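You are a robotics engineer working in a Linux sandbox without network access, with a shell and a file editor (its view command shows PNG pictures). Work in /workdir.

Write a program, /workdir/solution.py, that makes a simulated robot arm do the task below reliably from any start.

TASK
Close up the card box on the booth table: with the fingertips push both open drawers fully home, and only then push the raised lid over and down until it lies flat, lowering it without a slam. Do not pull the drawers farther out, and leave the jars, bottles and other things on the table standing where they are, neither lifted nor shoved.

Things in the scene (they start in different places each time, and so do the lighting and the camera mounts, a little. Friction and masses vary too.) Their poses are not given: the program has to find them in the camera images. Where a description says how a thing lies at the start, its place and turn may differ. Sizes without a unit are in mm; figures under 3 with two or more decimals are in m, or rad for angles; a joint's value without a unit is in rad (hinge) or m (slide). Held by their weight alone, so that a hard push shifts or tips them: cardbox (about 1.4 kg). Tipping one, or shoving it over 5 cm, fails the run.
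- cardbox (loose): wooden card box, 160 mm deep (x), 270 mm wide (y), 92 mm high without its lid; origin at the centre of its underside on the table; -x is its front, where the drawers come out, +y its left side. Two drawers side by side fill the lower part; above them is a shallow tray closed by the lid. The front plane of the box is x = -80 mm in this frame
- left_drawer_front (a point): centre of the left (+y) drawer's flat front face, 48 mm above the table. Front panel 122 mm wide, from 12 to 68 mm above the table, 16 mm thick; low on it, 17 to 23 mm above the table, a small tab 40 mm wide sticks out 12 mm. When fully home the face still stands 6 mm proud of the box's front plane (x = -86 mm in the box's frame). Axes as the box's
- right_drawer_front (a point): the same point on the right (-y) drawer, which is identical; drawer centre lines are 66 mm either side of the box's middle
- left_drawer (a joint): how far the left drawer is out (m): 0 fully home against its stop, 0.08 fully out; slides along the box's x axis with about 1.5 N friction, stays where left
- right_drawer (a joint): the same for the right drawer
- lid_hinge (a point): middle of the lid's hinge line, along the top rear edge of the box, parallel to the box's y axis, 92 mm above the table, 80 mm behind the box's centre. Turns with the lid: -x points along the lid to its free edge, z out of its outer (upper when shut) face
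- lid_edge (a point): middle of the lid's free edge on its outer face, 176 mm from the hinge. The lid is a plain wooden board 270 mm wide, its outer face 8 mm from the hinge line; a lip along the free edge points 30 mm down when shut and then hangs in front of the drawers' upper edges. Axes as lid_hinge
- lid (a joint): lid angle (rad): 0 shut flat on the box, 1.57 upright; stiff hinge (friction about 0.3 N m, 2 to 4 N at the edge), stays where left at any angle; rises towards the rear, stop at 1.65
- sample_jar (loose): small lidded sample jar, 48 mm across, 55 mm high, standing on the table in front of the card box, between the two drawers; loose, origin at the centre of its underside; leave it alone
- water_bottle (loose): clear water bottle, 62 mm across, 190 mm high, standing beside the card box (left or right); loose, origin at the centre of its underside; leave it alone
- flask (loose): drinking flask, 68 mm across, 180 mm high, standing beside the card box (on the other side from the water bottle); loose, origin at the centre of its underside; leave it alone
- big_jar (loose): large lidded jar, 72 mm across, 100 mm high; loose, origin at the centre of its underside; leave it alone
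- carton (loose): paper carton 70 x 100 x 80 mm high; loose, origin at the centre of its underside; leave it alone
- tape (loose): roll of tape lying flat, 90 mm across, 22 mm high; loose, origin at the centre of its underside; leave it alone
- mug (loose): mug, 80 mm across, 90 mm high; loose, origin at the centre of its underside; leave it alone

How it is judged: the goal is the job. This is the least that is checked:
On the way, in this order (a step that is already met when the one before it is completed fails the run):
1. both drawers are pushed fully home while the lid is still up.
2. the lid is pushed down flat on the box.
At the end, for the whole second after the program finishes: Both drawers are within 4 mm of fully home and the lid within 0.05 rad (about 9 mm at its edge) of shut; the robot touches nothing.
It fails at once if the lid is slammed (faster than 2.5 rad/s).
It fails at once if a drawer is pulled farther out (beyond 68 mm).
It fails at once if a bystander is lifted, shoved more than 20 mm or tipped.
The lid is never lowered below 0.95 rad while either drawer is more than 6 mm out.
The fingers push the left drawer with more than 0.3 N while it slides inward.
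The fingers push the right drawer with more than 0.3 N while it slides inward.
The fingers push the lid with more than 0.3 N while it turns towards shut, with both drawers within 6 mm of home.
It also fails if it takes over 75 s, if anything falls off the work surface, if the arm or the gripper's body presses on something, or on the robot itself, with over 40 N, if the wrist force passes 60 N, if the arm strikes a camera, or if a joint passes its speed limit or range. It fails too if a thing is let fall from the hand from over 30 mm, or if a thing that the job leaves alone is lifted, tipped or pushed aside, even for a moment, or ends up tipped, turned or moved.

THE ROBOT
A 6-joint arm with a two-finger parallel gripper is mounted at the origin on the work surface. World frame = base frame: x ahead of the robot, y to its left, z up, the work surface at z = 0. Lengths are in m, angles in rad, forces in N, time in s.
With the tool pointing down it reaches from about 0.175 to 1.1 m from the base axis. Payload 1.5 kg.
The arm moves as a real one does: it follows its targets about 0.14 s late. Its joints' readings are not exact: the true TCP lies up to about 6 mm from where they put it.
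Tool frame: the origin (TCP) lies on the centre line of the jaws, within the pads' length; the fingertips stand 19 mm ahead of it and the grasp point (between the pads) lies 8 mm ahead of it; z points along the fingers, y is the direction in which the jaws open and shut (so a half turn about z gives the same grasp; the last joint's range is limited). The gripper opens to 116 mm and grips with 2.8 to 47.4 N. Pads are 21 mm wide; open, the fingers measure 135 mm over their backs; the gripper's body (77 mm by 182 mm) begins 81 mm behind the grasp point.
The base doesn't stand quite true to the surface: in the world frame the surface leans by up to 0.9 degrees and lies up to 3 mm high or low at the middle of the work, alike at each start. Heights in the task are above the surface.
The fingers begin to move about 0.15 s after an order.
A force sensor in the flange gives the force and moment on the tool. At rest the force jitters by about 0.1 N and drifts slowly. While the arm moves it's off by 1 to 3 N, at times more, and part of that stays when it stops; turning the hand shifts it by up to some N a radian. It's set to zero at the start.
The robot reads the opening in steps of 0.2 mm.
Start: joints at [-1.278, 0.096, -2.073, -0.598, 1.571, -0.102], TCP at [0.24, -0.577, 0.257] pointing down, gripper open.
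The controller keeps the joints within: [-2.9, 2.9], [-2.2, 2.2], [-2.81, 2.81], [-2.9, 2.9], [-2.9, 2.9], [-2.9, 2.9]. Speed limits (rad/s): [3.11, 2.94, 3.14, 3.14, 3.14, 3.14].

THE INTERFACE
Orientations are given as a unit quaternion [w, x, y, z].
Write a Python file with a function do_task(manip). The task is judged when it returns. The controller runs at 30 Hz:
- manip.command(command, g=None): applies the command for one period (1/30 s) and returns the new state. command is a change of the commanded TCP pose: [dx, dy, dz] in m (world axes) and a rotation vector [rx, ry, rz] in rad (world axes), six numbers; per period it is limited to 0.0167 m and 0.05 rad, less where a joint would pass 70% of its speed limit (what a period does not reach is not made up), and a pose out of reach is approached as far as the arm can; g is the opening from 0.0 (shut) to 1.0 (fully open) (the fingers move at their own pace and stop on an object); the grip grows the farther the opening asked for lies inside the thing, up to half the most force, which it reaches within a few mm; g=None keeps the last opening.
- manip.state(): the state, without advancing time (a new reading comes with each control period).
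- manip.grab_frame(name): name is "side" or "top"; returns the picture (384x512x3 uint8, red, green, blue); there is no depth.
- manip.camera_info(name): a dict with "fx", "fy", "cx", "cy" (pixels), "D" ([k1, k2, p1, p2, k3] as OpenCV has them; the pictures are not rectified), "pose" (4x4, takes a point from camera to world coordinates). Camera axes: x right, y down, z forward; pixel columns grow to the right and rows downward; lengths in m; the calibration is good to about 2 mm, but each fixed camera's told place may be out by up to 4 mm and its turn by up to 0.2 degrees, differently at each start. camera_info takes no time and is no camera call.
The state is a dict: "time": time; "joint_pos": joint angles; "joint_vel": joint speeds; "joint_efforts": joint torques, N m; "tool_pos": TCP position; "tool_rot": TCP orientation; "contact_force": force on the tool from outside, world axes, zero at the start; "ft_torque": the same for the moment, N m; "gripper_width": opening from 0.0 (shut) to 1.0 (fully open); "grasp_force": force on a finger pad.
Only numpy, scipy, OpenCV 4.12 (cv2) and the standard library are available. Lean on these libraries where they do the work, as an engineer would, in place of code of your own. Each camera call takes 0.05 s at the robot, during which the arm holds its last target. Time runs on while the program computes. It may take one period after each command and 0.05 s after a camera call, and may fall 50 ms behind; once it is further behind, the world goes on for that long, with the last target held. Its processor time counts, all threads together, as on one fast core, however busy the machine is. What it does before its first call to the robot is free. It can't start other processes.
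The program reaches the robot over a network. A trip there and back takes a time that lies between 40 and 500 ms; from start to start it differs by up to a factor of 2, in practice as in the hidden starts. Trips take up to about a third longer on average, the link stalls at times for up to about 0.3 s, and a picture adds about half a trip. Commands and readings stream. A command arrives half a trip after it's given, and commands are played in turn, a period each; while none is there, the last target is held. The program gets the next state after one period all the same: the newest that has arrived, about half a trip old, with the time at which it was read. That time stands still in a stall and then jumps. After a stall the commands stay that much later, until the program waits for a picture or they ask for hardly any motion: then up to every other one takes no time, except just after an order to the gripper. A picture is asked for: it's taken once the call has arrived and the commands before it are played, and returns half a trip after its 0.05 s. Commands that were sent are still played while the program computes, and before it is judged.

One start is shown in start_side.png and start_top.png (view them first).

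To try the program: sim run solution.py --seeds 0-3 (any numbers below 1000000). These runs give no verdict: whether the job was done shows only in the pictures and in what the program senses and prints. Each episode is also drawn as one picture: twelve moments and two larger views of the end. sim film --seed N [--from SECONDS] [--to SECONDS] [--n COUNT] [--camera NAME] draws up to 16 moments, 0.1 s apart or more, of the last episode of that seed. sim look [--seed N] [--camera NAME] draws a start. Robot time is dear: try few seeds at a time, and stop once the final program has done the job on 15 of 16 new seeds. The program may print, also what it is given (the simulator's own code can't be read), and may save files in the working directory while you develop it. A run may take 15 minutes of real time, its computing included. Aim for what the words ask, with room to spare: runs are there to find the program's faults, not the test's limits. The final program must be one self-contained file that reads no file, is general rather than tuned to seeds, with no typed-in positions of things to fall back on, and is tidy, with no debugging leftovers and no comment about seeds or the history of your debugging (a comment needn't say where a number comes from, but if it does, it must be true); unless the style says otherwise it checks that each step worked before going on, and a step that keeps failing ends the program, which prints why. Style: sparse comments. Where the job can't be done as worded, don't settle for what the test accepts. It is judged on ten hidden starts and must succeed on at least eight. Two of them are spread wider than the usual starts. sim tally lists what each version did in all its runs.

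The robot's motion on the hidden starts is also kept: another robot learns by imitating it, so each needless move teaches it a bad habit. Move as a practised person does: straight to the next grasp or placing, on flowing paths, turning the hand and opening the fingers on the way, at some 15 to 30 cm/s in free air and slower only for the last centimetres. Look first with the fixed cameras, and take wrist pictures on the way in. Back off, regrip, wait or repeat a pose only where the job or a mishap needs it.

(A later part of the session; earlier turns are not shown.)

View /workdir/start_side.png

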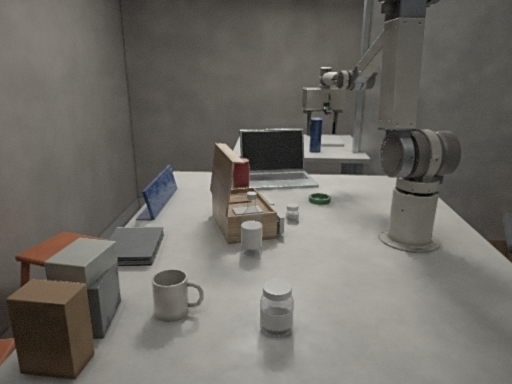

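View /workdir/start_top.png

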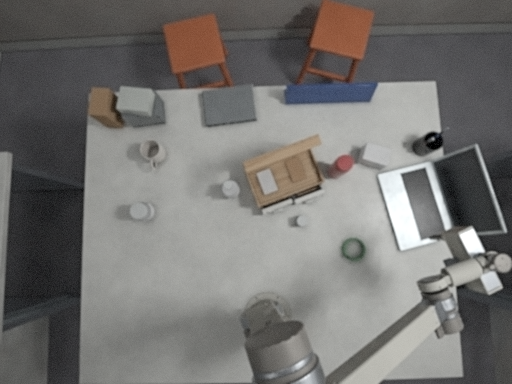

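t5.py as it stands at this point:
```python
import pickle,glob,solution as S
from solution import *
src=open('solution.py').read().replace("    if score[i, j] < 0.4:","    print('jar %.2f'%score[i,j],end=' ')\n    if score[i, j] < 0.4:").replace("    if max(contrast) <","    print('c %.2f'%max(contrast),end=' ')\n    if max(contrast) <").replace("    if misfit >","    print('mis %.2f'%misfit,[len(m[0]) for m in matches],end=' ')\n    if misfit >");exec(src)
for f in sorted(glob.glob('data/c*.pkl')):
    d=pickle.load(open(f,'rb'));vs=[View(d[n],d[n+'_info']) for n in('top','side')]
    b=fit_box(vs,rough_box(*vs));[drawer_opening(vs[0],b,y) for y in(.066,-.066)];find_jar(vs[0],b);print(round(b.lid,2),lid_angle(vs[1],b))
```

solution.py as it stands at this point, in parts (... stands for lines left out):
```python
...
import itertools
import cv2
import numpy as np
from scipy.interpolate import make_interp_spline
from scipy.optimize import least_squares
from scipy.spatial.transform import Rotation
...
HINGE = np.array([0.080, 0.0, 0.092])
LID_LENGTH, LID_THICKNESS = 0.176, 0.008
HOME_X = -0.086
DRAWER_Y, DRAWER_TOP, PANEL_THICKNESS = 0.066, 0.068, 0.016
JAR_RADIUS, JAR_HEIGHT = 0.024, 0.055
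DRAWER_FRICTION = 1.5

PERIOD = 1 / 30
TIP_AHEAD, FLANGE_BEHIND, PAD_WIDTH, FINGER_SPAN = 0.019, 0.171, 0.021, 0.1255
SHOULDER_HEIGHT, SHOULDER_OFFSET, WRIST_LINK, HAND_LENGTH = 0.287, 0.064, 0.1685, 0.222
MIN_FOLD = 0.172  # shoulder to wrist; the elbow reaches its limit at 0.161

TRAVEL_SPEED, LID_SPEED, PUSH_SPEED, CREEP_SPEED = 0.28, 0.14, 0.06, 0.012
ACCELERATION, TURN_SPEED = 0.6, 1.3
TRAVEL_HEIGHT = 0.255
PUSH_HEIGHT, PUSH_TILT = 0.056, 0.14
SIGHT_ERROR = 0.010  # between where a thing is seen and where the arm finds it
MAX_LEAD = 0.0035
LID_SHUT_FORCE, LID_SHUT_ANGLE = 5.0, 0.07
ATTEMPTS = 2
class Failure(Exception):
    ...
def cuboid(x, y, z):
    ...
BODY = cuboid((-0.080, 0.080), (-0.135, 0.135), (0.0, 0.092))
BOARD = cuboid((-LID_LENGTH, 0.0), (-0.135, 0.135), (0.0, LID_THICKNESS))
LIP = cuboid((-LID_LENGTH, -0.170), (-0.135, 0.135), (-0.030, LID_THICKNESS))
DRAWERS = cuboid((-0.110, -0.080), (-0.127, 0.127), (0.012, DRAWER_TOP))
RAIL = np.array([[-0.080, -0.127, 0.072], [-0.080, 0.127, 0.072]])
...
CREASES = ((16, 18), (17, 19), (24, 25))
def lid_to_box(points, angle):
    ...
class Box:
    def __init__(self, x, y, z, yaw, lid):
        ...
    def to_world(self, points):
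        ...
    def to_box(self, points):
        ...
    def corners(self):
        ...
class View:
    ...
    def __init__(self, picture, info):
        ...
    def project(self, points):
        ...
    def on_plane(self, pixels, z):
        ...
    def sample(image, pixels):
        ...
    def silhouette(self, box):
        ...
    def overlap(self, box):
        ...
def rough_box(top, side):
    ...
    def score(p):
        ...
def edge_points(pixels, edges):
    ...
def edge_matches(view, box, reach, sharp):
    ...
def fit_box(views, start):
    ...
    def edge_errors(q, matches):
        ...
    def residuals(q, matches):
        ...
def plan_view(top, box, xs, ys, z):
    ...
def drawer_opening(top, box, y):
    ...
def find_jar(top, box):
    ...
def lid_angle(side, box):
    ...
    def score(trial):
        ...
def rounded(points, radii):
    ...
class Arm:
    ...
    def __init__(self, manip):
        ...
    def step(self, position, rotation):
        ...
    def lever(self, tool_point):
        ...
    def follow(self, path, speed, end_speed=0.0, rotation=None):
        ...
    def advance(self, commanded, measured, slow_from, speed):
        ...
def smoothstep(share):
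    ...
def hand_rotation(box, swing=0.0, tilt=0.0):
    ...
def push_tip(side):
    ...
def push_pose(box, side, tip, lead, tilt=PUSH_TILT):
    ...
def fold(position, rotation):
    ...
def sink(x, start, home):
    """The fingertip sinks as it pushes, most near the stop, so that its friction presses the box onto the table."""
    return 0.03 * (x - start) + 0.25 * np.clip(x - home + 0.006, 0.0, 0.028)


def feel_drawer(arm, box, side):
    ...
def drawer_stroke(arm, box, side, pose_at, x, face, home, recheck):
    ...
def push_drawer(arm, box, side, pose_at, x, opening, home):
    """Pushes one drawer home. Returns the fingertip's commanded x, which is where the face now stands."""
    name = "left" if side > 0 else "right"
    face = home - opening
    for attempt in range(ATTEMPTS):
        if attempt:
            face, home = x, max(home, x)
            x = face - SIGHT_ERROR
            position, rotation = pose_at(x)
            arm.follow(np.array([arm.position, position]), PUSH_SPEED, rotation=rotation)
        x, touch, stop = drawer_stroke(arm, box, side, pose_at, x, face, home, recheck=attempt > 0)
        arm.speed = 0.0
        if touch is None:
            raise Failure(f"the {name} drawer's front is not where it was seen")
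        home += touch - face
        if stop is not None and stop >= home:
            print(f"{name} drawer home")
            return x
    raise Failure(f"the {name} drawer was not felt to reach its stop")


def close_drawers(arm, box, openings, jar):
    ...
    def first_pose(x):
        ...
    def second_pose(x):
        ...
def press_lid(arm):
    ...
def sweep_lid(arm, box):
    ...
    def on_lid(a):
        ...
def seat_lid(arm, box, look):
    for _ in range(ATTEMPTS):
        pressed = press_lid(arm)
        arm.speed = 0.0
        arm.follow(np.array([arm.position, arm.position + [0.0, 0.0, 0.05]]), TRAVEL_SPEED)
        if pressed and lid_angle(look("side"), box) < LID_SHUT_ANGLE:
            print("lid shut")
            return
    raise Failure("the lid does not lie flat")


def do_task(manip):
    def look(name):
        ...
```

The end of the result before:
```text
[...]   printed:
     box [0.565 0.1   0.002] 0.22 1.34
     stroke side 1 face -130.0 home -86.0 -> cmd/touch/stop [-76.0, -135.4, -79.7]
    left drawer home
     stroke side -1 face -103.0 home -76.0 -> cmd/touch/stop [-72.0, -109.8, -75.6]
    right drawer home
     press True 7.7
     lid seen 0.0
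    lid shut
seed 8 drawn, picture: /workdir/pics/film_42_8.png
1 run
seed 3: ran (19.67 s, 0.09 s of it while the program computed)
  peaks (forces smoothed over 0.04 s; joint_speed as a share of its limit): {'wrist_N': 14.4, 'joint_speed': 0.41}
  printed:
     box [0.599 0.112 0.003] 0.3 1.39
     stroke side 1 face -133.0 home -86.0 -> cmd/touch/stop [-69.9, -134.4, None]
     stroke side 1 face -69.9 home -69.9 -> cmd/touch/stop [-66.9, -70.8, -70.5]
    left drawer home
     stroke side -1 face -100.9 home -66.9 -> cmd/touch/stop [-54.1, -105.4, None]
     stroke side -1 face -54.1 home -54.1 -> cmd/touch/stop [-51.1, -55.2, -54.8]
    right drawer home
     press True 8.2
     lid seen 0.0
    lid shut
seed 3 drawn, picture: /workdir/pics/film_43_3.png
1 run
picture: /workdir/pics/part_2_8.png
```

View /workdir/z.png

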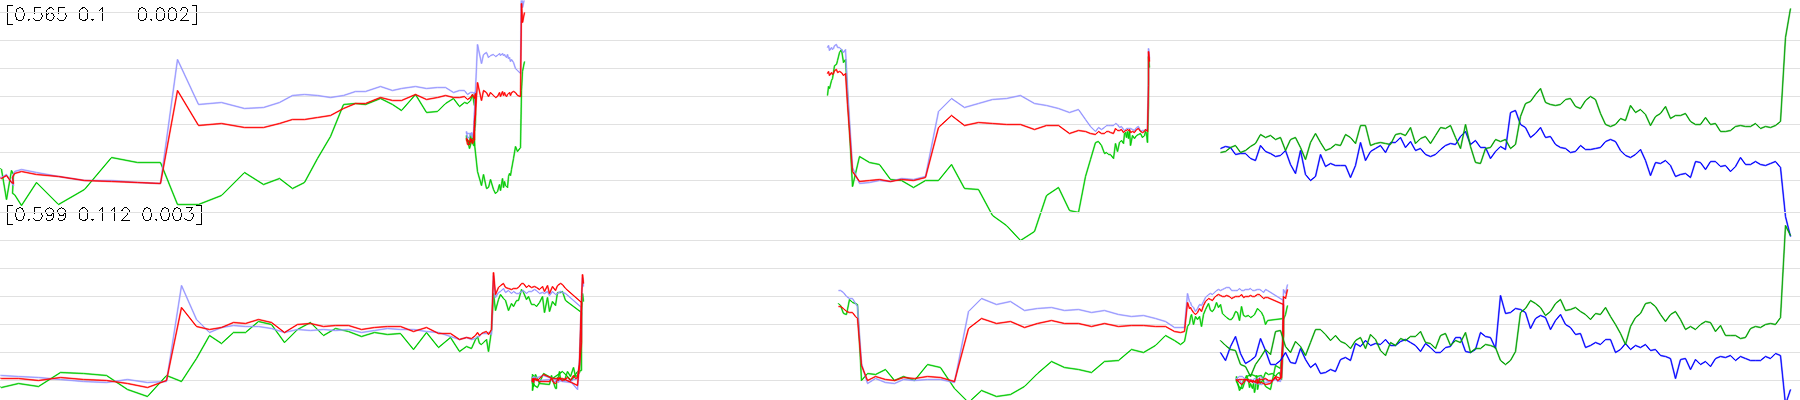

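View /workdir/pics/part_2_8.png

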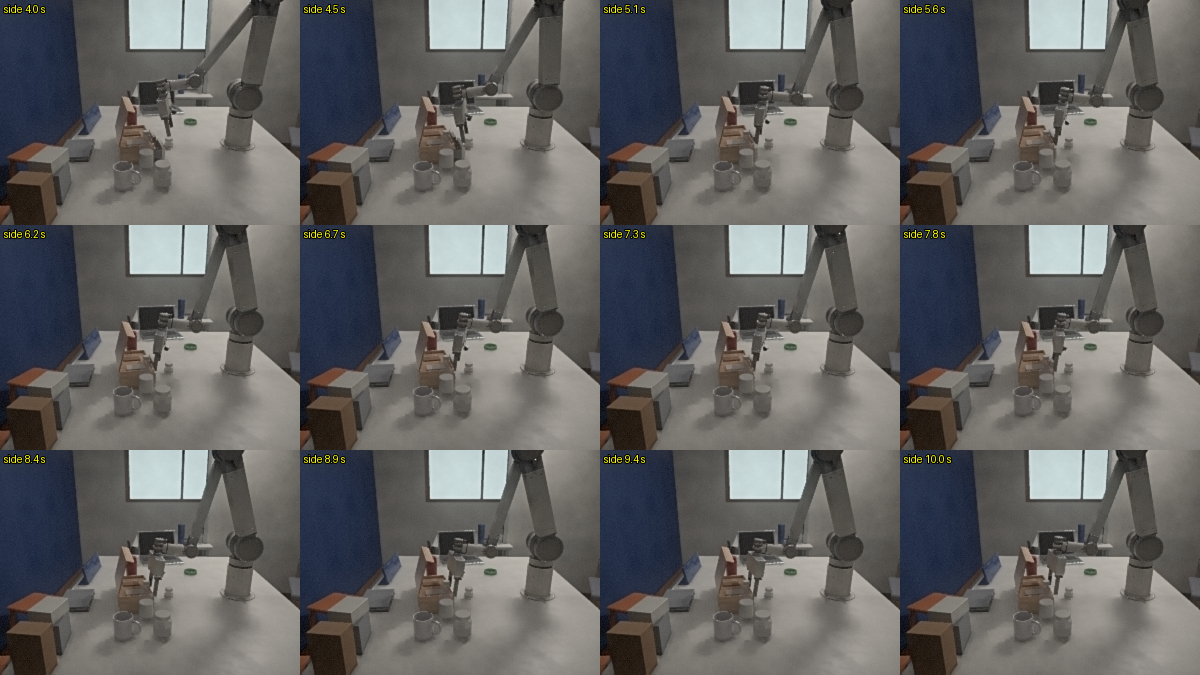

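```bash
cd /workdir; cat > t7.py <<'E'
import pickle,glob
from solution import *
np.set_printoptions(suppress=True,precision=1,linewidth=200,floatmode='fixed')
for f in sorted(glob.glob('data/r*.pkl'))[-2:]:
    o,yaw,lid,L,PIC=pickle.load(open(f,'rb'));b=Box(*o[:2],0,yaw,lid);print()
    n=0
    for ph,p,q,s in L:
        if ph=='drawer_stroke-1':
            n+=1
            if n%3==0 and n<66: print(b.to_box(p+Rotation.from_quat(q).apply(push_tip(-1)))*1e3,b.to_box(s['tool_pos']+Rotation.from_quat(s['tool_rot'],scalar_first=True).apply(push_tip(-1)))*1e3,s['contact_force']@b.axes)
E
python t7.py
```

```text

[-118.0  -74.2   49.9] [-124.7  -74.6   51.8] [-0.1  0.1  3.7]
[-112.0  -74.2   49.7] [-124.1  -74.7   51.7] [-0.5  0.1  4.3]
[-106.0  -74.2   49.6] [-123.5  -74.7   51.6] [-0.8 -0.3  4.7]
[-100.0  -74.2   49.4] [-122.6  -74.7   51.4] [-0.5 -0.1  4.7]
[-94.0 -74.2  49.2] [-121.2  -75.0   51.2] [ 3.1 -1.5  0.2]
[-88.4 -74.2  49.0] [-116.9  -74.3   51.2] [ 4.5 -1.2  1.0]
[-85.7 -74.2  48.9] [-111.8  -72.9   51.0] [ 4.1 -0.6  0.2]
[-84.5 -74.2  48.9] [-106.0  -72.6   51.0] [ 2.7 -1.6  1.0]
[-82.3 -74.2  48.8] [-99.6 -72.6  51.2] [ 2.5 -1.2 -0.8]
[-81.1 -74.2  48.6] [-93.2 -72.5  51.5] [ 3.1 -1.6 -1.4]
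[-79.9 -74.2  48.2] [-87.8 -72.6  51.4] [ 3.6 -0.9 -0.6]
[-79.2 -74.2  48.0] [-84.5 -72.6  51.3] [ 3.3 -0.2  1.2]
[-78.9 -74.2  48.0] [-82.8 -72.9  50.9] [3.9 0.4 1.7]
[-78.6 -74.2  47.9] [-81.7 -73.6  50.4] [4.1 0.6 1.4]
[-77.6 -74.2  47.6] [-80.7 -74.2  49.9] [3.9 0.9 1.8]
[-76.6 -74.2  47.3] [-79.8 -74.6  49.4] [3.9 0.8 1.9]
[-75.8 -74.2  47.1] [-79.1 -74.8  49.1] [3.6 0.3 2.1]
[-75.4 -74.2  47.0] [-78.8 -74.9  49.0] [3.8 0.5 2.2]
[-75.0 -74.2  46.9] [-78.3 -74.9  48.8] [ 4.1 -0.1  1.7]
[-74.3 -74.2  46.7] [-77.5 -74.9  48.6] [ 4.1 -0.1  2.1]
[-73.4 -74.2  46.4] [-76.6 -74.9  48.3] [ 4.5 -0.4  2.0]

[-115.9  -67.3   47.3] [-122.5  -69.2   48.6] [-4.5  1.6  1.9]
[-109.9  -67.3   47.1] [-121.1  -69.3   48.5] [-4.3  0.5  2.3]
[-103.9  -67.3   46.9] [-119.7  -69.1   48.5] [-2.0 -0.5 -0.5]
[-97.9 -67.3  46.7] [-116.1  -68.1   48.2] [-0.6  0.1 -0.1]
[-91.9 -67.3  46.6] [-111.6  -66.9   47.6] [-1.7  0.7 -0.5]
[-85.9 -67.3  46.4] [-105.4  -66.1   47.7] [-1.9  0.6 -0.8]
[-79.9 -67.3  46.2] [-99.1 -65.8  48.0] [-3.2 -1.0 -1.1]
[-74.1 -67.3  46.0] [-92.6 -65.3  48.1] [-3.5 -1.3 -0.2]
[-71.1 -67.3  45.5] [-86.4 -65.3  48.1] [-3.1 -1.1 -0.1]
[-69.9 -67.3  45.1] [-80.3 -65.3  48.0] [-3.0 -1.2  0.2]
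[-68.7 -67.3  44.8] [-74.6 -65.4  47.9] [-3.6 -0.3  0.8]
[-67.8 -67.3  44.5] [-70.7 -65.3  47.6] [-3.5 -0.1  0.8]
[-66.6 -67.3  44.2] [-69.4 -65.7  46.7] [-4.4  0.9  1.5]
[-65.5 -67.3  43.9] [-68.7 -66.3  45.9] [-3.9  0.9  1.5]
[-64.6 -67.3  43.7] [-67.8 -67.0  45.5] [-4.0  0.8  1.8]
[-63.7 -67.3  43.4] [-66.8 -67.6  45.3] [-4.0  0.4  2.0]
[-62.6 -67.3  43.1] [-65.7 -67.9  45.0] [-3.9  0.1  1.9]
[-61.6 -67.3  42.8] [-64.9 -68.0  44.7] [-4.4 -0.0  2.1]
[-60.7 -67.3  42.6] [-63.9 -68.0  44.4] [-4.2  0.2  1.8]
[-59.7 -67.3  42.3] [-62.9 -67.9  44.0] [-4.6 -0.1  1.7]
[-58.7 -67.3  42.0] [-61.9 -67.9  43.8] [-4.5 -0.5  1.9]
```

```bash
cd /workdir; python - <<'E'
s=open('solution.py').read()
def rep(a,b):
    global s
    assert s.count(a)==1,a
    s=s.replace(a,b)
rep("0.28, 0.14, 0.06, 0.012","0.28, 0.14, 0.05, 0.012")
rep("0.03 * (x - start) + 0.25 * np.clip(x - home + 0.006, 0.0, 0.028)","0.05 * (x - start) + 0.22 * np.clip(x - home + 0.009, 0.0, 0.028)")
rep('''            print(f"{name} drawer home")''','''            print(f"The {name} drawer is home: seen {opening * 1000:.0f} mm out, {attempt + 1} push(es).")''')
rep('print("lid shut")','print("The lid lies flat.")')
open('solution.py','w').write(s)
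E
cat solution.py; awk 'length>120' solution.py; python mock.py | grep -v q3
```

```text
"""Closes the card box: both drawers home, one after the other, then the lid."""
import itertools

import cv2
import numpy as np
from scipy.interpolate import make_interp_spline
from scipy.optimize import least_squares
from scipy.spatial.transform import Rotation

# Box frame: origin under the box's centre, -x its front. Lid frame: origin on the hinge.
HINGE = np.array([0.080, 0.0, 0.092])
LID_LENGTH, LID_THICKNESS = 0.176, 0.008
HOME_X = -0.086
DRAWER_Y, DRAWER_TOP, PANEL_THICKNESS = 0.066, 0.068, 0.016
JAR_RADIUS, JAR_HEIGHT = 0.024, 0.055
DRAWER_FRICTION = 1.5

PERIOD = 1 / 30
TIP_AHEAD, FLANGE_BEHIND, PAD_WIDTH, FINGER_SPAN = 0.019, 0.171, 0.021, 0.1255
SHOULDER_HEIGHT, SHOULDER_OFFSET, WRIST_LINK, HAND_LENGTH = 0.287, 0.064, 0.1685, 0.222
MIN_FOLD = 0.172  # shoulder to wrist; the elbow reaches its limit at 0.161

TRAVEL_SPEED, LID_SPEED, PUSH_SPEED, CREEP_SPEED = 0.28, 0.14, 0.05, 0.012
ACCELERATION, TURN_SPEED = 0.6, 1.3
TRAVEL_HEIGHT = 0.255
PUSH_HEIGHT, PUSH_TILT = 0.056, 0.14
SIGHT_ERROR = 0.010  # between where a thing is seen and where the arm finds it
MAX_LEAD = 0.0035
LID_SHUT_FORCE, LID_SHUT_ANGLE = 5.0, 0.07
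ATTEMPTS = 2


class Failure(Exception):
    pass


def cuboid(x, y, z):
    return np.array(list(itertools.product(x, y, z)))


BODY = cuboid((-0.080, 0.080), (-0.135, 0.135), (0.0, 0.092))
BOARD = cuboid((-LID_LENGTH, 0.0), (-0.135, 0.135), (0.0, LID_THICKNESS))
LIP = cuboid((-LID_LENGTH, -0.170), (-0.135, 0.135), (-0.030, LID_THICKNESS))
DRAWERS = cuboid((-0.110, -0.080), (-0.127, 0.127), (0.012, DRAWER_TOP))
RAIL = np.array([[-0.080, -0.127, 0.072], [-0.080, 0.127, 0.072]])
# Edges that are always plain from above, as pairs of Box.corners(): both sides of the lip, and the front rail.
CREASES = ((16, 18), (17, 19), (24, 25))


def lid_to_box(points, angle):
    return Rotation.from_rotvec([0.0, angle, 0.0]).apply(points) + HINGE


class Box:
    def __init__(self, x, y, z, yaw, lid):
        self.origin = np.array([x, y, z])
        self.yaw, self.lid = yaw, lid
        self.axes = Rotation.from_rotvec([0.0, 0.0, yaw]).as_matrix()

    def to_world(self, points):
        return np.asarray(points) @ self.axes.T + self.origin

    def to_box(self, points):
        return (np.asarray(points) - self.origin) @ self.axes

    def corners(self):
        """Eight corners each of body, lid board and lip, then the ends of the rail above the drawers."""
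        return self.to_world(np.vstack([BODY, lid_to_box(np.vstack([BOARD, LIP]), self.lid), RAIL]))


class View:
    """One white-balanced picture with its calibration."""

    def __init__(self, picture, info):
        self.matrix = np.array([[info["fx"], 0, info["cx"]], [0, info["fy"], info["cy"]], [0, 0, 1]])
        self.distortion = np.asarray(info["D"], float)
        self.pose = np.asarray(info["pose"], float)
        inverse = np.linalg.inv(self.pose)
        self.rvec, self.tvec = cv2.Rodrigues(inverse[:3, :3])[0], inverse[:3, 3].copy()
        self.overhead = self.pose[2, 2] < -0.8
        self.shift = np.zeros(2)
        table = np.array(list(itertools.product(np.linspace(0.2, 0.7, 12), np.linspace(-0.3, 0.3, 12), [0.0])))
        self.rgb = picture.astype(np.float32)
        self.rgb /= np.median(self.sample(self.rgb, self.project(table)), axis=0)
        r, g, b = cv2.split(cv2.GaussianBlur(self.rgb, (0, 0), 0.7))
        self.grey = cv2.cvtColor(self.rgb, cv2.COLOR_RGB2GRAY)
        self.warmth = (r - b) / (r + g + b + 0.3)
        self.wood = ((self.warmth > 0.055) & (g - b > 0.27 * (r - b))).astype(np.uint8)

    def project(self, points):
        flat = np.ascontiguousarray(points, float).reshape(-1, 3)
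        pixels = cv2.projectPoints(flat, self.rvec, self.tvec, self.matrix, self.distortion)[0]
        return pixels.reshape(np.shape(points)[:-1] + (2,)) + self.shift

    def on_plane(self, pixels, z):
        flat = cv2.undistortPoints(np.asarray(pixels, float).reshape(-1, 1, 2), self.matrix, self.distortion)
        rays = np.c_[flat[:, 0], np.ones(len(flat))] @ self.pose[:3, :3].T
        return self.pose[:3, 3] + rays * ((z - self.pose[2, 3]) / rays[:, 2:])

    @staticmethod
    def sample(image, pixels):
        grid = np.asarray(pixels, np.float32)
        values = cv2.remap(image, grid.reshape(-1, grid.shape[-2], 2), None, cv2.INTER_CUBIC,
                           borderMode=cv2.BORDER_REPLICATE)
        return values.reshape(grid.shape[:-1] + image.shape[2:])

    def silhouette(self, box):
        mask = np.zeros(self.wood.shape, np.uint8)
        for part in self.project(box.corners()[:24]).reshape(3, 8, 2):
            cv2.fillConvexPoly(mask, cv2.convexHull(np.int32(part * 16)), 1, shift=4)
        return mask

    def overlap(self, box):
        """Wooden pixels inside the box's silhouette less the other pixels inside it."""
        mask = self.silhouette(box)
        return 2 * cv2.countNonZero(mask & self.wood) - cv2.countNonZero(mask)


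def rough_box(top, side):
    """The best match among the wooden patches of about the box's size in the top view."""
    contours, _ = cv2.findContours(cv2.morphologyEx(top.wood, cv2.MORPH_OPEN, np.ones((3, 3), np.uint8)),
                                   cv2.RETR_EXTERNAL, cv2.CHAIN_APPROX_SIMPLE)
    guesses = []
    for contour in contours:
        outline = top.on_plane(contour[:, 0], HINGE[2])[:, :2].astype(np.float32)
        if not 0.025 < cv2.contourArea(outline) < 0.1:
            continue
        centre, (a, b), angle = cv2.minAreaRect(outline)
        yaw = (np.radians(angle + 90 * (a > b)) + np.pi / 2) % np.pi - np.pi / 2
        ahead = np.array([np.cos(yaw), np.sin(yaw)])
        x, y = centre + ahead * (0.085 - min(a, b) / 2)
        guesses += [np.array([x, y, 0.0, yaw, lid]) for lid in (1.0, 1.2, 1.4, 1.6)]
    if not guesses:
        raise Failure("the card box is not in the top view")

    def score(p):
        box = Box(*p)
        return top.overlap(box) + 0.5 * side.overlap(box)

    best = max(guesses, key=score)
    best_score = score(best)
    for scale in (1.0, 1.0, 1.0, 0.5, 0.5, 0.25):
        for step in scale * np.diag([0.008, 0.008, 0.0, 0.05, 0.08])[[0, 1, 3, 4]]:
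            for trial in (best + step, best - step):
                trial_score = score(trial)
                if trial_score > best_score:
                    best, best_score = trial, trial_score
    return best


def edge_points(pixels, edges):
    """Points along edges, as weights of the corners, and the edges' normals in the picture."""
    weights, normals = [], []
    for i, j in edges:
        along = pixels[j] - pixels[i]
        length = np.linalg.norm(along)
        for t in np.arange(2.0, length - 1.5, 2.0) / length:
            weight = np.zeros(len(pixels))
            weight[[i, j]] = 1 - t, t
            weights.append(weight)
            normals.append(np.array([along[1], -along[0]]) / length)
    return np.array(weights), np.array(normals)


def edge_matches(view, box, reach, sharp):
    """Pairs points on the model's edges with the picture's: by colour alone, or by full contrast if sharp."""
    pixels = view.project(box.corners())
    parts = np.float32(pixels[:24]).reshape(3, 8, 2)
    hulls = [cv2.convexHull(p) for p in (*parts, np.float32(view.project(box.to_world(DRAWERS))))]
    rings = [8 * k + cv2.convexHull(p, returnPoints=False)[:, 0] for k, p in enumerate(parts)]
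    edges = [edge for ring in rings for edge in zip(ring, np.roll(ring, -1))]
    use_creases = sharp and view.overhead
    if use_creases:
        # The rear outline can lie within a pixel or two of the lip, so the creases replace the edges along y.
        edges = [(i, j) for i, j in edges if i ^ j != 2]
    weights, normals = edge_points(pixels, edges)
    outer = [all(cv2.pointPolygonTest(hull, tuple(point), False) < 0 for hull in hulls)
             for point in weights @ pixels + 1.5 * normals]
    weights, normals = weights[outer], normals[outer]
    border = np.ones(len(weights))
    if use_creases:
        crease_weights, crease_normals = edge_points(pixels, CREASES)
        weights, normals = np.r_[weights, crease_weights], np.r_[normals, crease_normals]
        border = np.r_[border, np.zeros(len(crease_weights))]

    offsets = np.arange(-reach, reach + 0.1, 0.2)
    lines = (weights @ pixels)[:, None] + offsets[:, None] * normals[:, None]
    half_step = 0.7 * normals[:, None]
    change = view.sample(view.rgb, lines - half_step) - view.sample(view.rgb, lines + half_step)
    peak = (np.linalg.norm(change, axis=2) if sharp else change[..., 0] - change[..., 2]).argmax(axis=1)
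    found = lines[np.arange(len(peak)), peak]
    wood_ends = view.sample(view.warmth, found - 2 * normals) - view.sample(view.warmth, found + 2 * normals) > 0.025
    good = (peak > 0) & (peak < len(offsets) - 1) & (wood_ends | (border == 0))
    return weights[good], normals[good], found[good], border[good]


def fit_box(views, start):
    """Fits the box to its outlines. Each view may be shifted a little and its edges may look set back."""
    q = np.r_[start, np.zeros(3 * len(views))]

    def edge_errors(q, matches):
        corners = Box(*q[:5]).corners()
        errors = []
        for view, slack, (weights, normals, found, border) in zip(views, q[5:].reshape(-1, 3), matches):
            view.shift = slack[:2]
            errors.append(np.sum((weights @ view.project(corners) - found) * normals, axis=1) - slack[2] * border)
        return np.concatenate(errors)

    def residuals(q, matches):
        errors = edge_errors(q, matches)
        return np.r_[errors / (1 + (errors / 0.5) ** 2) ** 0.25, 1.5 * q[5:], q[2] / 0.003]

    for reach, sharp in ((6, False), (3, False), (2.4, True), (1.6, True)):
        matches = [edge_matches(view, Box(*q[:5]), reach, sharp) for view in views]
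        if sum(len(match[0]) for match in matches) < 60:
            raise Failure("too little of the box's outline is visible")
        q = least_squares(residuals, q, args=(matches,), x_scale="jac", ftol=1e-3, max_nfev=8).x
        misfit = np.median(np.abs(edge_errors(q, matches)))
    if misfit > 0.7:
        raise Failure("the pictures do not match the box's shape")
    return Box(*q[:5])


def plan_view(top, box, xs, ys, z):
    """Brightness on a level grid in the box's frame, one row for each x."""
    x, y = np.meshgrid(xs, ys, indexing="ij")
    return top.sample(top.grey, top.project(box.to_world(np.dstack([x, y, np.full_like(x, z)]))))


def drawer_opening(top, box, y):
    """Seen from above, the front panel is a bright strip just ahead of the drawer's dark inside."""
    xs = np.arange(-0.180, -0.060, 0.001)
    profile = plan_view(top, box, xs, y + np.linspace(-0.05, 0.05, 25), DRAWER_TOP).mean(axis=1)
    panel = round(PANEL_THICKNESS / 0.001)
    faces = np.flatnonzero(xs <= HOME_X)
    contrast = [profile[i + 3:i + panel - 2].min() - profile[i + panel + 2:i + panel + 6].mean() for i in faces]
    face = faces[np.argmax(contrast)]
    if max(contrast) < 0.1:
        raise Failure("a drawer's front is not visible")
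    face += np.argmin(np.gradient(profile)[face + panel - 4:face + panel + 5]) - 4
    return HOME_X - xs[face]


def find_jar(top, box):
    """The jar's lid is a disc brighter than its rim. Returns its centre in the box's frame."""
    step = 0.002
    xs, ys = np.arange(-0.300, -0.120, step), np.arange(-0.090, 0.090, step)
    image = cv2.GaussianBlur(plan_view(top, box, xs, ys, JAR_HEIGHT), (0, 0), 1.0)
    slope_x, slope_y = np.gradient(image)
    radius = round((JAR_RADIUS - 0.002) / step)
    rows, columns = len(xs) - 2 * radius, len(ys) - 2 * radius
    votes = []
    for angle in np.linspace(0, 2 * np.pi, 32, endpoint=False):
        c, s = np.cos(angle), np.sin(angle)
        i, j = round(radius * (1 + c)), round(radius * (1 + s))
        votes.append(np.tanh(-(c * slope_x + s * slope_y)[i:i + rows, j:j + columns] / 0.01))
    score = np.mean(votes, axis=0)
    i, j = np.unravel_index(score.argmax(), score.shape)
    if score[i, j] < 0.4:
        raise Failure("the sample jar is not visible")
    return np.array([xs[i + radius], ys[j + radius]])


def lid_angle(side, box):
    """The lid angle that best explains the side view of a box whose place is known to a few millimetres."""
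    def score(trial):
        slid, angle = trial
        return side.overlap(Box(*box.to_world([slid, 0.0, 0.0]), box.yaw, angle))

    angles = np.r_[0.0:0.2:0.02, 0.2:1.7:0.1]
    return max(itertools.product(np.linspace(-0.006, 0.012, 4), angles), key=score)[1]


def rounded(points, radii):
    """A polyline with its corners rounded off."""
    points = np.asarray(points)
    t = np.linspace(0, 1, 40)[:, None]
    path = [points[:1]]
    for corner, after, radius in zip(points[1:], points[2:], radii):
        a, b = (corner + (p - corner) * min(0.85, radius / np.linalg.norm(p - corner))
                for p in (path[-1][-1], after))
        path.append((1 - t) ** 2 * a + 2 * t * (1 - t) * corner + t ** 2 * b)
    return np.vstack(path + [points[-1:]])


class Arm:
    """Keeps the commanded pose and speed, and the newest reading."""

    def __init__(self, manip):
        self.manip = manip
        self.state = manip.state()
        self.fresh = False
        self.position = np.array(self.state["tool_pos"])
        self.rotation = Rotation.from_quat(self.state["tool_rot"], scalar_first=True)
        self.speed = 0.0

    def step(self, position, rotation):
        change = np.r_[position - self.position, (rotation * self.rotation.inv()).as_rotvec()]
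        state = self.manip.command(change, 1.0)
        self.fresh = state["time"] > self.state["time"]
        self.state, self.position, self.rotation = state, position, rotation

    def lever(self, tool_point):
        """Where a point of the tool is, from the TCP in world axes, by the newest reading."""
        return Rotation.from_quat(self.state["tool_rot"], scalar_first=True).apply(tool_point)

    def follow(self, path, speed, end_speed=0.0, rotation=None):
        """Follows a path, slowing for its bends and turning the hand on the way."""
        lengths = np.r_[0, np.cumsum(np.linalg.norm(np.diff(path, axis=0), axis=1))]
        curve = make_interp_spline(lengths, path, k=1)
        s, ds = np.linspace(0, lengths[-1], int(lengths[-1] / 0.002) + 3, retstep=True)
        bend = np.linalg.norm(np.gradient(np.gradient(curve(s), ds, axis=0), ds, axis=0), axis=1)
        squared = np.minimum(speed ** 2, ACCELERATION / (bend + 1e-6))
        squared[[0, -1]] = self.speed ** 2, end_speed ** 2
        gain = 2 * ACCELERATION * s
        squared = np.minimum.accumulate(squared - gain) + gain
        squared = np.minimum.accumulate((squared + gain)[::-1])[::-1] - gain
        v = np.sqrt(np.maximum(squared, 0))
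        times = np.r_[0, np.cumsum(2 * ds / (v[:-1] + v[1:]))]
        start = self.rotation
        turn = np.zeros(3) if rotation is None else (rotation * start.inv()).as_rotvec()
        turn_time = max(0.75 * times[-1], 1.5 * np.linalg.norm(turn) / TURN_SPEED)
        times *= max(1.0, turn_time / (0.9 * times[-1]))
        for t in np.linspace(0, times[-1], int(times[-1] / PERIOD) + 2)[1:]:
            turned = smoothstep(t / turn_time)
            self.step(curve(np.interp(t, times, s)), Rotation.from_rotvec(turn * turned) * start)
        self.speed = end_speed

    def advance(self, commanded, measured, slow_from, speed):
        """The next place on a stroke towards a hard stop, which may come anywhere after slow_from."""
        braking = np.sqrt(CREEP_SPEED ** 2 + ACCELERATION * max(0.0, slow_from - commanded))
        self.speed = min(speed, braking, self.speed + ACCELERATION * PERIOD)
        # The readings come late, so the command may never get far ahead of them.
        allowed = max(measured, slow_from) + MAX_LEAD - commanded
        return commanded + np.clip(allowed, CREEP_SPEED / 4 * PERIOD, self.speed * PERIOD)


def smoothstep(share):
    share = np.clip(share, 0.0, 1.0)
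    return share * share * (3 - 2 * share)


def hand_rotation(box, swing=0.0, tilt=0.0):
    """Jaws along the box's width and fingers down, then tilted towards its rear and swung about the vertical."""
    return Rotation.from_euler("ZYX", [box.yaw + swing, -tilt, np.pi])


def push_tip(side):
    """The tool point that meets the left (side 1) or right (side -1) drawer."""
    return np.array([PAD_WIDTH / 2, -side * FINGER_SPAN / 2, TIP_AHEAD])


def push_pose(box, side, tip, lead, tilt=PUSH_TILT):
    """The TCP pose that puts one fingertip at tip (box frame), lead ahead of the other one."""
    rotation = hand_rotation(box, -side * np.arcsin(lead / FINGER_SPAN), tilt)
    return box.to_world(tip) - rotation.apply(push_tip(side)), rotation


def fold(position, rotation):
    """The distance from the shoulder to the first wrist joint."""
    fingers = rotation.apply([0.0, 0.0, 1.0])
    wrist = position - HAND_LENGTH * fingers
    reach = np.sqrt(wrist[0] ** 2 + wrist[1] ** 2 - SHOULDER_OFFSET ** 2)
    heading = np.arctan2(wrist[1], wrist[0]) - np.arctan2(SHOULDER_OFFSET, reach)
    pitch = np.arctan2(fingers[:2] @ [np.cos(heading), np.sin(heading)], -fingers[2])
    return np.hypot(reach - WRIST_LINK * np.cos(pitch), wrist[2] - WRIST_LINK * np.sin(pitch) - SHOULDER_HEIGHT)


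def sink(x, start, home):
    """The fingertip sinks as it pushes, most near the stop, so that its friction presses the box onto the table."""
    return 0.05 * (x - start) + 0.22 * np.clip(x - home + 0.009, 0.0, 0.028)


def feel_drawer(arm, box, side):
    """How far the fingertip has come and how hard it pushes. The moment gives this with less noise than the force."""
    lever = arm.lever(push_tip(side) + [0.0, 0.0, FLANGE_BEHIND]) @ box.axes
    force, moment = (np.asarray(arm.state[key]) @ box.axes for key in ("contact_force", "ft_torque"))
    x = box.to_box(arm.state["tool_pos"] + arm.lever(push_tip(side)))[0]
    return x, -(moment[1] + lever[0] * force[2]) / lever[2]


def drawer_stroke(arm, box, side, pose_at, x, face, home, recheck):
    """Pushes until the load rises a second time: first the drawer slides, then it meets its stop.

    A recheck starts near the stop, so it compares the load with the drawer's nominal friction instead.
    Returns the last commanded x, and where the face and the stop were felt (None if not)."""
    places, loads, sliding = [], [], []
    touch, free = None, 0.0
    slow_from, limit = home - SIGHT_ERROR, home + 2 * SIGHT_ERROR
    while x < limit:
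        x = arm.advance(x, feel_drawer(arm, box, side)[0], slow_from, PUSH_SPEED)
        arm.step(*pose_at(x))
        if not arm.fresh:
            continue
        place, load = feel_drawer(arm, box, side)
        places.append(place)
        loads.append(load)
        if touch is None:
            if len(loads) < 6 or place < face - 1.5 * SIGHT_ERROR:
                continue
            free = np.median(loads[-8:-2])
            if min(loads[-2:]) > free + 0.5 * DRAWER_FRICTION:
                touch = places[-3]
                slow_from, limit = touch + home - face, places[-2] + home - face + 1.5 * SIGHT_ERROR
            continue
        # The load sags whenever the fingertip pauses, so only readings taken on the move count as sliding.
        if places[-4] > max(touch, *places[:-4]) + 0.0002:
            sliding.append(loads[-4])
        level = free + 1.3 * DRAWER_FRICTION if recheck or len(sliding) < 4 else np.median(sliding[-8:])
        rise = (0.3 if places[-3] > slow_from - 0.002 else 0.8) * DRAWER_FRICTION
        if min(loads[-3:]) > level + rise:
            return x, touch, places[-3]
    return x, touch, None


def push_drawer(arm, box, side, pose_at, x, opening, home):
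    """Pushes one drawer home. Returns the fingertip's commanded x, which is where the face now stands."""
    name = "left" if side > 0 else "right"
    face = home - opening
    for attempt in range(ATTEMPTS):
        if attempt:
            face, home = x, max(home, x)
            x = face - SIGHT_ERROR
            position, rotation = pose_at(x)
            arm.follow(np.array([arm.position, position]), PUSH_SPEED, rotation=rotation)
        x, touch, stop = drawer_stroke(arm, box, side, pose_at, x, face, home, recheck=attempt > 0)
        arm.speed = 0.0
        if touch is None:
            raise Failure(f"the {name} drawer's front is not where it was seen")
        home += touch - face
        if stop is not None and stop >= home:
            print(f"The {name} drawer is home: seen {opening * 1000:.0f} mm out, {attempt + 1} push(es).")
            return x
    raise Failure(f"the {name} drawer was not felt to reach its stop")


def close_drawers(arm, box, openings, jar):
    """The open fingers straddle the jar. Both drawers at once would drag the box along, so the hand comes in
    swung, one fingertip leading, and then swings square to push with the other. Returns the x of the shut faces."""
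    first = max(openings, key=openings.get)
    lead = openings[-first] + 0.019
    swing = np.arcsin(lead / FINGER_SPAN)
    y = jar[1] + first * (FINGER_SPAN * np.cos(swing) - PAD_WIDTH * np.sin(swing)) / 2
    start = HOME_X - openings[first] - 0.012
    outside = start - 0.014

    # Close to the base the elbow cannot fold enough, unless the hand leans over the open drawers at first.
    tilts = [tilt for tilt in np.arange(PUSH_TILT, -0.45, -0.02)
             if fold(*push_pose(box, first, [outside, y, PUSH_HEIGHT], lead, tilt)) > MIN_FOLD]
    if not tilts:
        raise Failure("the drawers are too close to the arm's base")

    def first_pose(x):
        tilt = tilts[0] + (PUSH_TILT - tilts[0]) * smoothstep((x - start) / (HOME_X - start))
        return push_pose(box, first, [x, y, PUSH_HEIGHT - sink(x, start, HOME_X)], lead, tilt)

    entry, rotation = first_pose(outside)
    above = entry - 0.02 * box.axes[:, 0]
    above[2] = TRAVEL_HEIGHT
    arm.follow(rounded([arm.position, above, entry, first_pose(start)[0]], [0.16, 0.02]),
               TRAVEL_SPEED, PUSH_SPEED, rotation)
    home = push_drawer(arm, box, first, first_pose, start, openings[first], HOME_X)

    trailing = box.to_box(arm.position + arm.rotation.apply(push_tip(-first)))

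    def second_pose(x):
        resting = np.interp(x - trailing[0], [0.0, 0.007], [home, home - 0.006])
        return push_pose(box, -first, [x, trailing[1], trailing[2] - sink(x, trailing[0], home)], x - resting)

    return push_drawer(arm, box, -first, second_pose, trailing[0], openings[-first], home)


def press_lid(arm):
    """Creeps down until the lid bears on the box. Returns whether it did so at about the height of a shut lid."""
    flat = HINGE[2] + LID_THICKNESS + TIP_AHEAD
    x, y, z = arm.position
    slow_from = -(flat + SIGHT_ERROR)
    forces = []
    while z > flat - 1.5 * SIGHT_ERROR:
        z = -arm.advance(-z, -arm.state["tool_pos"][2], slow_from, LID_SPEED)
        arm.step(np.array([x, y, z]), arm.rotation)
        if arm.fresh:
            forces.append(arm.state["contact_force"][2])
            if len(forces) > 3 and min(forces[-2:]) > np.median(forces[:-2]) + LID_SHUT_FORCE:
                return arm.state["tool_pos"][2] < flat + 1.5 * SIGHT_ERROR
    return False


def sweep_lid(arm, box):
    """Reaches over the lid and brings it down until it is nearly shut."""
    angle = box.lid
    rotation = hand_rotation(box)
    tip = rotation.apply([-PAD_WIDTH / 2, 0.0, TIP_AHEAD])

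    # Drawing in towards the hinge, the fingertips' friction holds the box down and back.
    def on_lid(a):
        radius = LID_LENGTH - 0.016 - 0.018 * (angle - a)
        return box.to_world(lid_to_box([-radius, 0.0, LID_THICKNESS], a)) - tip

    lip = lid_to_box(LIP, angle)
    over = lip[:, 2].max() + 0.030 + TIP_AHEAD
    behind = on_lid(angle + 0.15)
    here = box.to_box(arm.position)
    corners = [arm.position,
               box.to_world(here + [-0.018, 0.0, 0.020]),
               box.to_world([lip[:, 0].min() - 0.075, 0.0, over]),
               box.to_world([box.to_box(behind)[0] + 0.008, 0.0, over]),
               behind, on_lid(angle + 0.03)]
    arm.follow(rounded(corners, [0.02, 0.08, 0.03, 0.015]), TRAVEL_SPEED, 0.07, rotation)
    arm.follow(np.array([on_lid(a) for a in np.linspace(angle + 0.03, 0.17, 120)]), LID_SPEED, 0.07)


def seat_lid(arm, box, look):
    for _ in range(ATTEMPTS):
        pressed = press_lid(arm)
        arm.speed = 0.0
        arm.follow(np.array([arm.position, arm.position + [0.0, 0.0, 0.05]]), TRAVEL_SPEED)
        if pressed and lid_angle(look("side"), box) < LID_SHUT_ANGLE:
            print("The lid lies flat.")
            return
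    raise Failure("the lid does not lie flat")


def do_task(manip):
    def look(name):
        return View(manip.grab_frame(name), manip.camera_info(name))

    try:
        top, side = look("top"), look("side")
        seen = fit_box([top, side], rough_box(top, side))
        openings = {sign: drawer_opening(top, seen, sign * DRAWER_Y) for sign in (1, -1)}
        jar = find_jar(top, seen)

        arm = Arm(manip)
        box = Box(*seen.origin[:2], 0.0, seen.yaw, seen.lid)
        faces = close_drawers(arm, box, openings, jar)
        sweep_lid(arm, Box(*box.to_world([faces - HOME_X, 0.0, 0.0]), box.yaw, box.lid))
        seat_lid(arm, seen, look)
    except Failure as failure:
        print(f"Stopped: {failure}.")
```

```bash
cd /workdir; python - <<'E'
s=open('solution.py').read()
s=s.replace("    if score[i, j] < 0.4:","    print('jar %.2f'%score[i,j],end=' ')\n    if score[i, j] < 0.4:").replace("    if max(contrast) <","    print('c %.2f'%max(contrast),end=' ')\n    if max(contrast) <").replace("    if misfit >","    print('mis %.2f'%misfit,[len(m[0]) for m in matches],end=' ')\n    if misfit >")
s=s.replace("        arm = Arm(manip)\n","        print(seen.origin.round(3),'%.2f %.2f'%(seen.yaw,seen.lid),[round(v*1e3) for v in openings.values()],(jar*1e3).round(),np.r_[top.shift,side.shift].round(1));return\n")
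open('scan.py','w').write(s)
E
sim run scan.py --seeds 100-139 | grep -v -e peaks -e printed | sed 's/: ran.*//' | paste - -
```

```text
seed 100	    mis 0.26 [146, 118] c 0.48 c 0.48 jar 0.99 [ 0.58   0.005 -0.002] -0.06 1.32 [46, 38] [-192.   12.] [ 0.5  1.2 -0.9  0.4]
seed 101	    mis 0.41 [159, 69] c 0.56 c 0.62 jar 1.00 [0.626 0.095 0.004] 0.22 1.42 [29, 50] [-192.   10.] [-0.4 -0.   0.  -0.4]
seed 102	    mis 0.21 [146, 91] c 0.51 c 0.55 jar 0.96 [ 0.617 -0.036  0.003] -0.17 1.42 [44, 35] [-194.   10.] [-0.6 -0.6  0.5 -0.6]
seed 103	    mis 0.20 [155, 90] c 0.67 c 0.63 jar 0.98 [0.575 0.028 0.003] -0.14 1.38 [42, 25] [-192.   10.] [-0.   0.1 -0.1 -0.3]
seed 104	    mis 0.23 [147, 89] c 0.57 c 0.61 jar 0.99 [0.571 0.003 0.002] 0.01 1.39 [31, 44] [-190.    2.] [-0.3  0.6 -0.4 -0.4]
seed 105	    mis 0.22 [156, 129] c 0.67 c 0.60 jar 0.95 [0.589 0.09  0.003] 0.15 1.42 [30, 25] [-190.    6.] [-0.4 -1.4  1.  -0.2]
seed 106	    mis 0.27 [145, 106] c 0.51 c 0.47 jar 1.00 [ 0.599 -0.068  0.001] -0.15 1.28 [53, 25] [-196.   -2.] [ 0.2  0.5 -0.6 -0.3]
seed 107	    mis 0.32 [142, 84] c 0.58 c 0.61 jar 0.96 [ 0.548  0.028 -0.001] 0.15 1.31 [30, 30] [-192.    6.] [ 0.1  0.4 -0.3  0.3]
seed 108	    mis 0.37 [154, 131] c 0.58 c 0.50 jar 1.00 [ 0.611  0.013 -0.001] -0.04 1.33 [26, 20] [-186.    0.] [ 0.3  0.5 -0.6  0.1]
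seed 109	    mis 0.18 [152, 116] c 0.60 c 0.64 jar 0.99 [ 0.573  0.152 -0.002] -0.07 1.25 [40, 25] [-192.   -4.] [ 0.2  0.  -0.   0.4]
seed 110	    mis 0.35 [122, 99] c 0.55 c 0.53 jar 0.98 [0.546 0.114 0.007] 0.32 1.22 [26, 50] [-188.   -4.] [-0.5  1.6 -1.5 -1.1]
seed 111	    mis 0.33 [143, 99] c 0.61 c 0.59 jar 1.00 [ 0.574 -0.085 -0.   ] -0.36 1.36 [45, 19] [-188.   -8.] [ 0.1  0.7 -0.7  0.1]
seed 112	    mis 0.29 [148, 129] c 0.55 c 0.50 jar 1.00 [0.581 0.117 0.005] -0.29 1.41 [20, 34] [-190.   -4.] [-0.3 -0.2  0.2 -0.5]
seed 113	    mis 0.27 [129, 110] c 0.50 c 0.61 jar 0.99 [ 0.588 -0.06   0.001] -0.14 1.33 [34, 53] [-194.  -10.] [-0.1  0.  -0.  -0.1]
seed 114	    mis 0.25 [162, 82] c 0.62 c 0.59 jar 1.00 [ 0.539 -0.164  0.   ] -0.33 1.43 [34, 22] [-190.   12.] [ 0.1  0.2 -0.3 -0.2]
seed 115	    mis 0.31 [149, 134] c 0.47 c 0.45 jar 1.00 [0.571 0.052 0.001] -0.01 1.23 [41, 36] [-190.   -4.] [-0.3  0.2 -0.2 -0.2]
seed 116	    mis 0.32 [137, 99] c 0.53 c 0.50 jar 0.99 [ 0.576 -0.006  0.001] 0.06 1.29 [35, 37] [-188.   -4.] [-0.1  0.4 -0.1 -0. ]
seed 117	    mis 0.22 [122, 116] c 0.59 c 0.54 jar 0.97 [0.587 0.15  0.001] 0.61 1.24 [31, 52] [-192.    8.] [-0.2 -0.   0.1  0. ]
seed 118	    mis 0.27 [132, 68] c 0.52 c 0.48 jar 0.99 [ 0.629 -0.105  0.001] 0.15 1.22 [37, 30] [-192.    8.] [-0.1  0.1 -0.1 -0. ]
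seed 119	    mis 0.22 [152, 109] c 0.60 c 0.54 jar 0.99 [ 0.6   -0.03  -0.002] -0.14 1.35 [43, 19] [-194.    0.] [ 0.  -0.2  0.2  0.5]
seed 120	    mis 0.22 [132, 85] c 0.62 c 0.64 jar 0.69 [ 0.622 -0.118 -0.001] -0.11 1.34 [38, 37] [-194.   10.] [ 0.   0.5 -0.5  0. ]
seed 121	    mis 0.38 [145, 97] c 0.37 c 0.35 jar 1.00 [0.617 0.161 0.001] 0.31 1.23 [52, 44] [-188.  -10.] [ 0.4  1.7 -1.3 -0.2]
seed 122	    mis 0.26 [148, 118] c 0.51 c 0.50 jar 1.00 [ 0.54  -0.001  0.004] -0.10 1.42 [38, 31] [-190.   -6.] [-0.1  0.5 -0.6 -0.7]
seed 123	    mis 0.25 [146, 86] c 0.56 c 0.55 jar 0.99 [ 0.614 -0.144  0.001] -0.07 1.43 [24, 46] [-194.   10.] [-0.1 -0.7  0.6 -0.2]
seed 124	    mis 0.42 [136, 131] c 0.55 c 0.57 jar 0.99 [ 0.63  -0.033  0.   ] -0.25 1.26 [41, 52] [-192.    0.] [-0.1 -2.1  1.7  0.5]
seed 125	    mis 0.29 [151, 118] c 0.44 c 0.46 jar 1.00 [ 0.541 -0.1    0.   ] -0.23 1.48 [9, 32] [-172.   -4.] [ 0.1  0.7 -0.5 -0. ]
seed 126	    mis 0.25 [151, 114] c 0.54 c 0.56 jar 0.99 [ 0.536 -0.001  0.001] 0.10 1.41 [22, 20] [-186.    0.] [-0.2  0.   0.1 -0.1]
seed 127	    mis 0.25 [143, 100] c 0.57 c 0.55 jar 0.99 [ 0.596 -0.112  0.003] 0.31 1.44 [29, 38] [-184.   -6.] [-0.2 -0.1  0.2 -0.3]
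seed 128	    mis 0.32 [153, 118] c 0.50 c 0.61 jar 1.00 [0.636 0.066 0.001] 0.17 1.43 [22, 38] [-188.    0.] [ 0.1  0.1 -0.   0.3]
seed 129	    mis 0.23 [147, 143] c 0.57 c 0.60 jar 0.99 [0.616 0.163 0.005] -0.04 1.34 [50, 20] [-190.  -14.] [-0.6 -0.1  0.  -0.5]
seed 130	    mis 0.32 [144, 93] c 0.45 c 0.47 jar 1.00 [ 0.599 -0.177 -0.   ] -0.44 1.24 [40, 29] [-186.    8.] [-0.   0.2 -0.1 -0.1]
seed 131	    mis 0.31 [150, 100] c 0.59 c 0.66 jar 0.98 [ 0.599 -0.098  0.002] -0.35 1.43 [20, 50] [-188.    2.] [ 0.  -0.  -0.2 -0.1]
seed 132	    mis 0.33 [147, 124] c 0.61 c 0.56 jar 1.00 [0.633 0.061 0.001] 0.32 1.43 [30, 45] [-190.   -6.] [ 0.2 -0.3  0.2  0.1]
seed 133	    mis 0.29 [143, 97] c 0.47 c 0.52 jar 0.91 [0.563 0.014 0.002] 0.06 1.41 [39, 26] [-186.    4.] [-0.2 -1.   0.8 -0.3]
seed 134	    mis 0.19 [146, 76] c 0.59 c 0.48 jar 0.98 [ 0.563 -0.009 -0.   ] 0.04 1.39 [29, 45] [-190.  -10.] [-0.3 -0.1  0.2  0. ]
seed 135	    mis 0.30 [130, 96] c 0.53 c 0.53 jar 0.98 [ 0.606 -0.143 -0.003] -0.39 1.39 [51, 34] [-188.    0.] [ 0.3 -0.3  0.3  0.5]
seed 136	    mis 0.45 [151, 56] c 0.46 c 0.51 jar 0.99 [ 0.617 -0.174 -0.001] 0.16 1.46 [45, 32] [-190.   -8.] [-0.  -0.4  0.5  0.6]
seed 137	    mis 0.29 [131, 121] c 0.59 c 0.61 jar 0.99 [0.602 0.073 0.005] 0.61 1.34 [33, 33] [-190.  -12.] [-0.4  1.  -0.8 -1.1]
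seed 138	    mis 0.27 [143, 111] c 0.52 c 0.52 jar 1.00 [ 0.579 -0.022 -0.   ] -0.10 1.36 [50, 40] [-190.   -6.] [ 0.2  0.  -0.2 -0. ]
seed 139	    mis 0.30 [146, 131] c 0.40 c 0.38 jar 1.00 [0.619 0.129 0.001] -0.02 1.41 [50, 20] [-190.   10.] [-0.1 -0.4  0.2  0.1]
40 run
```

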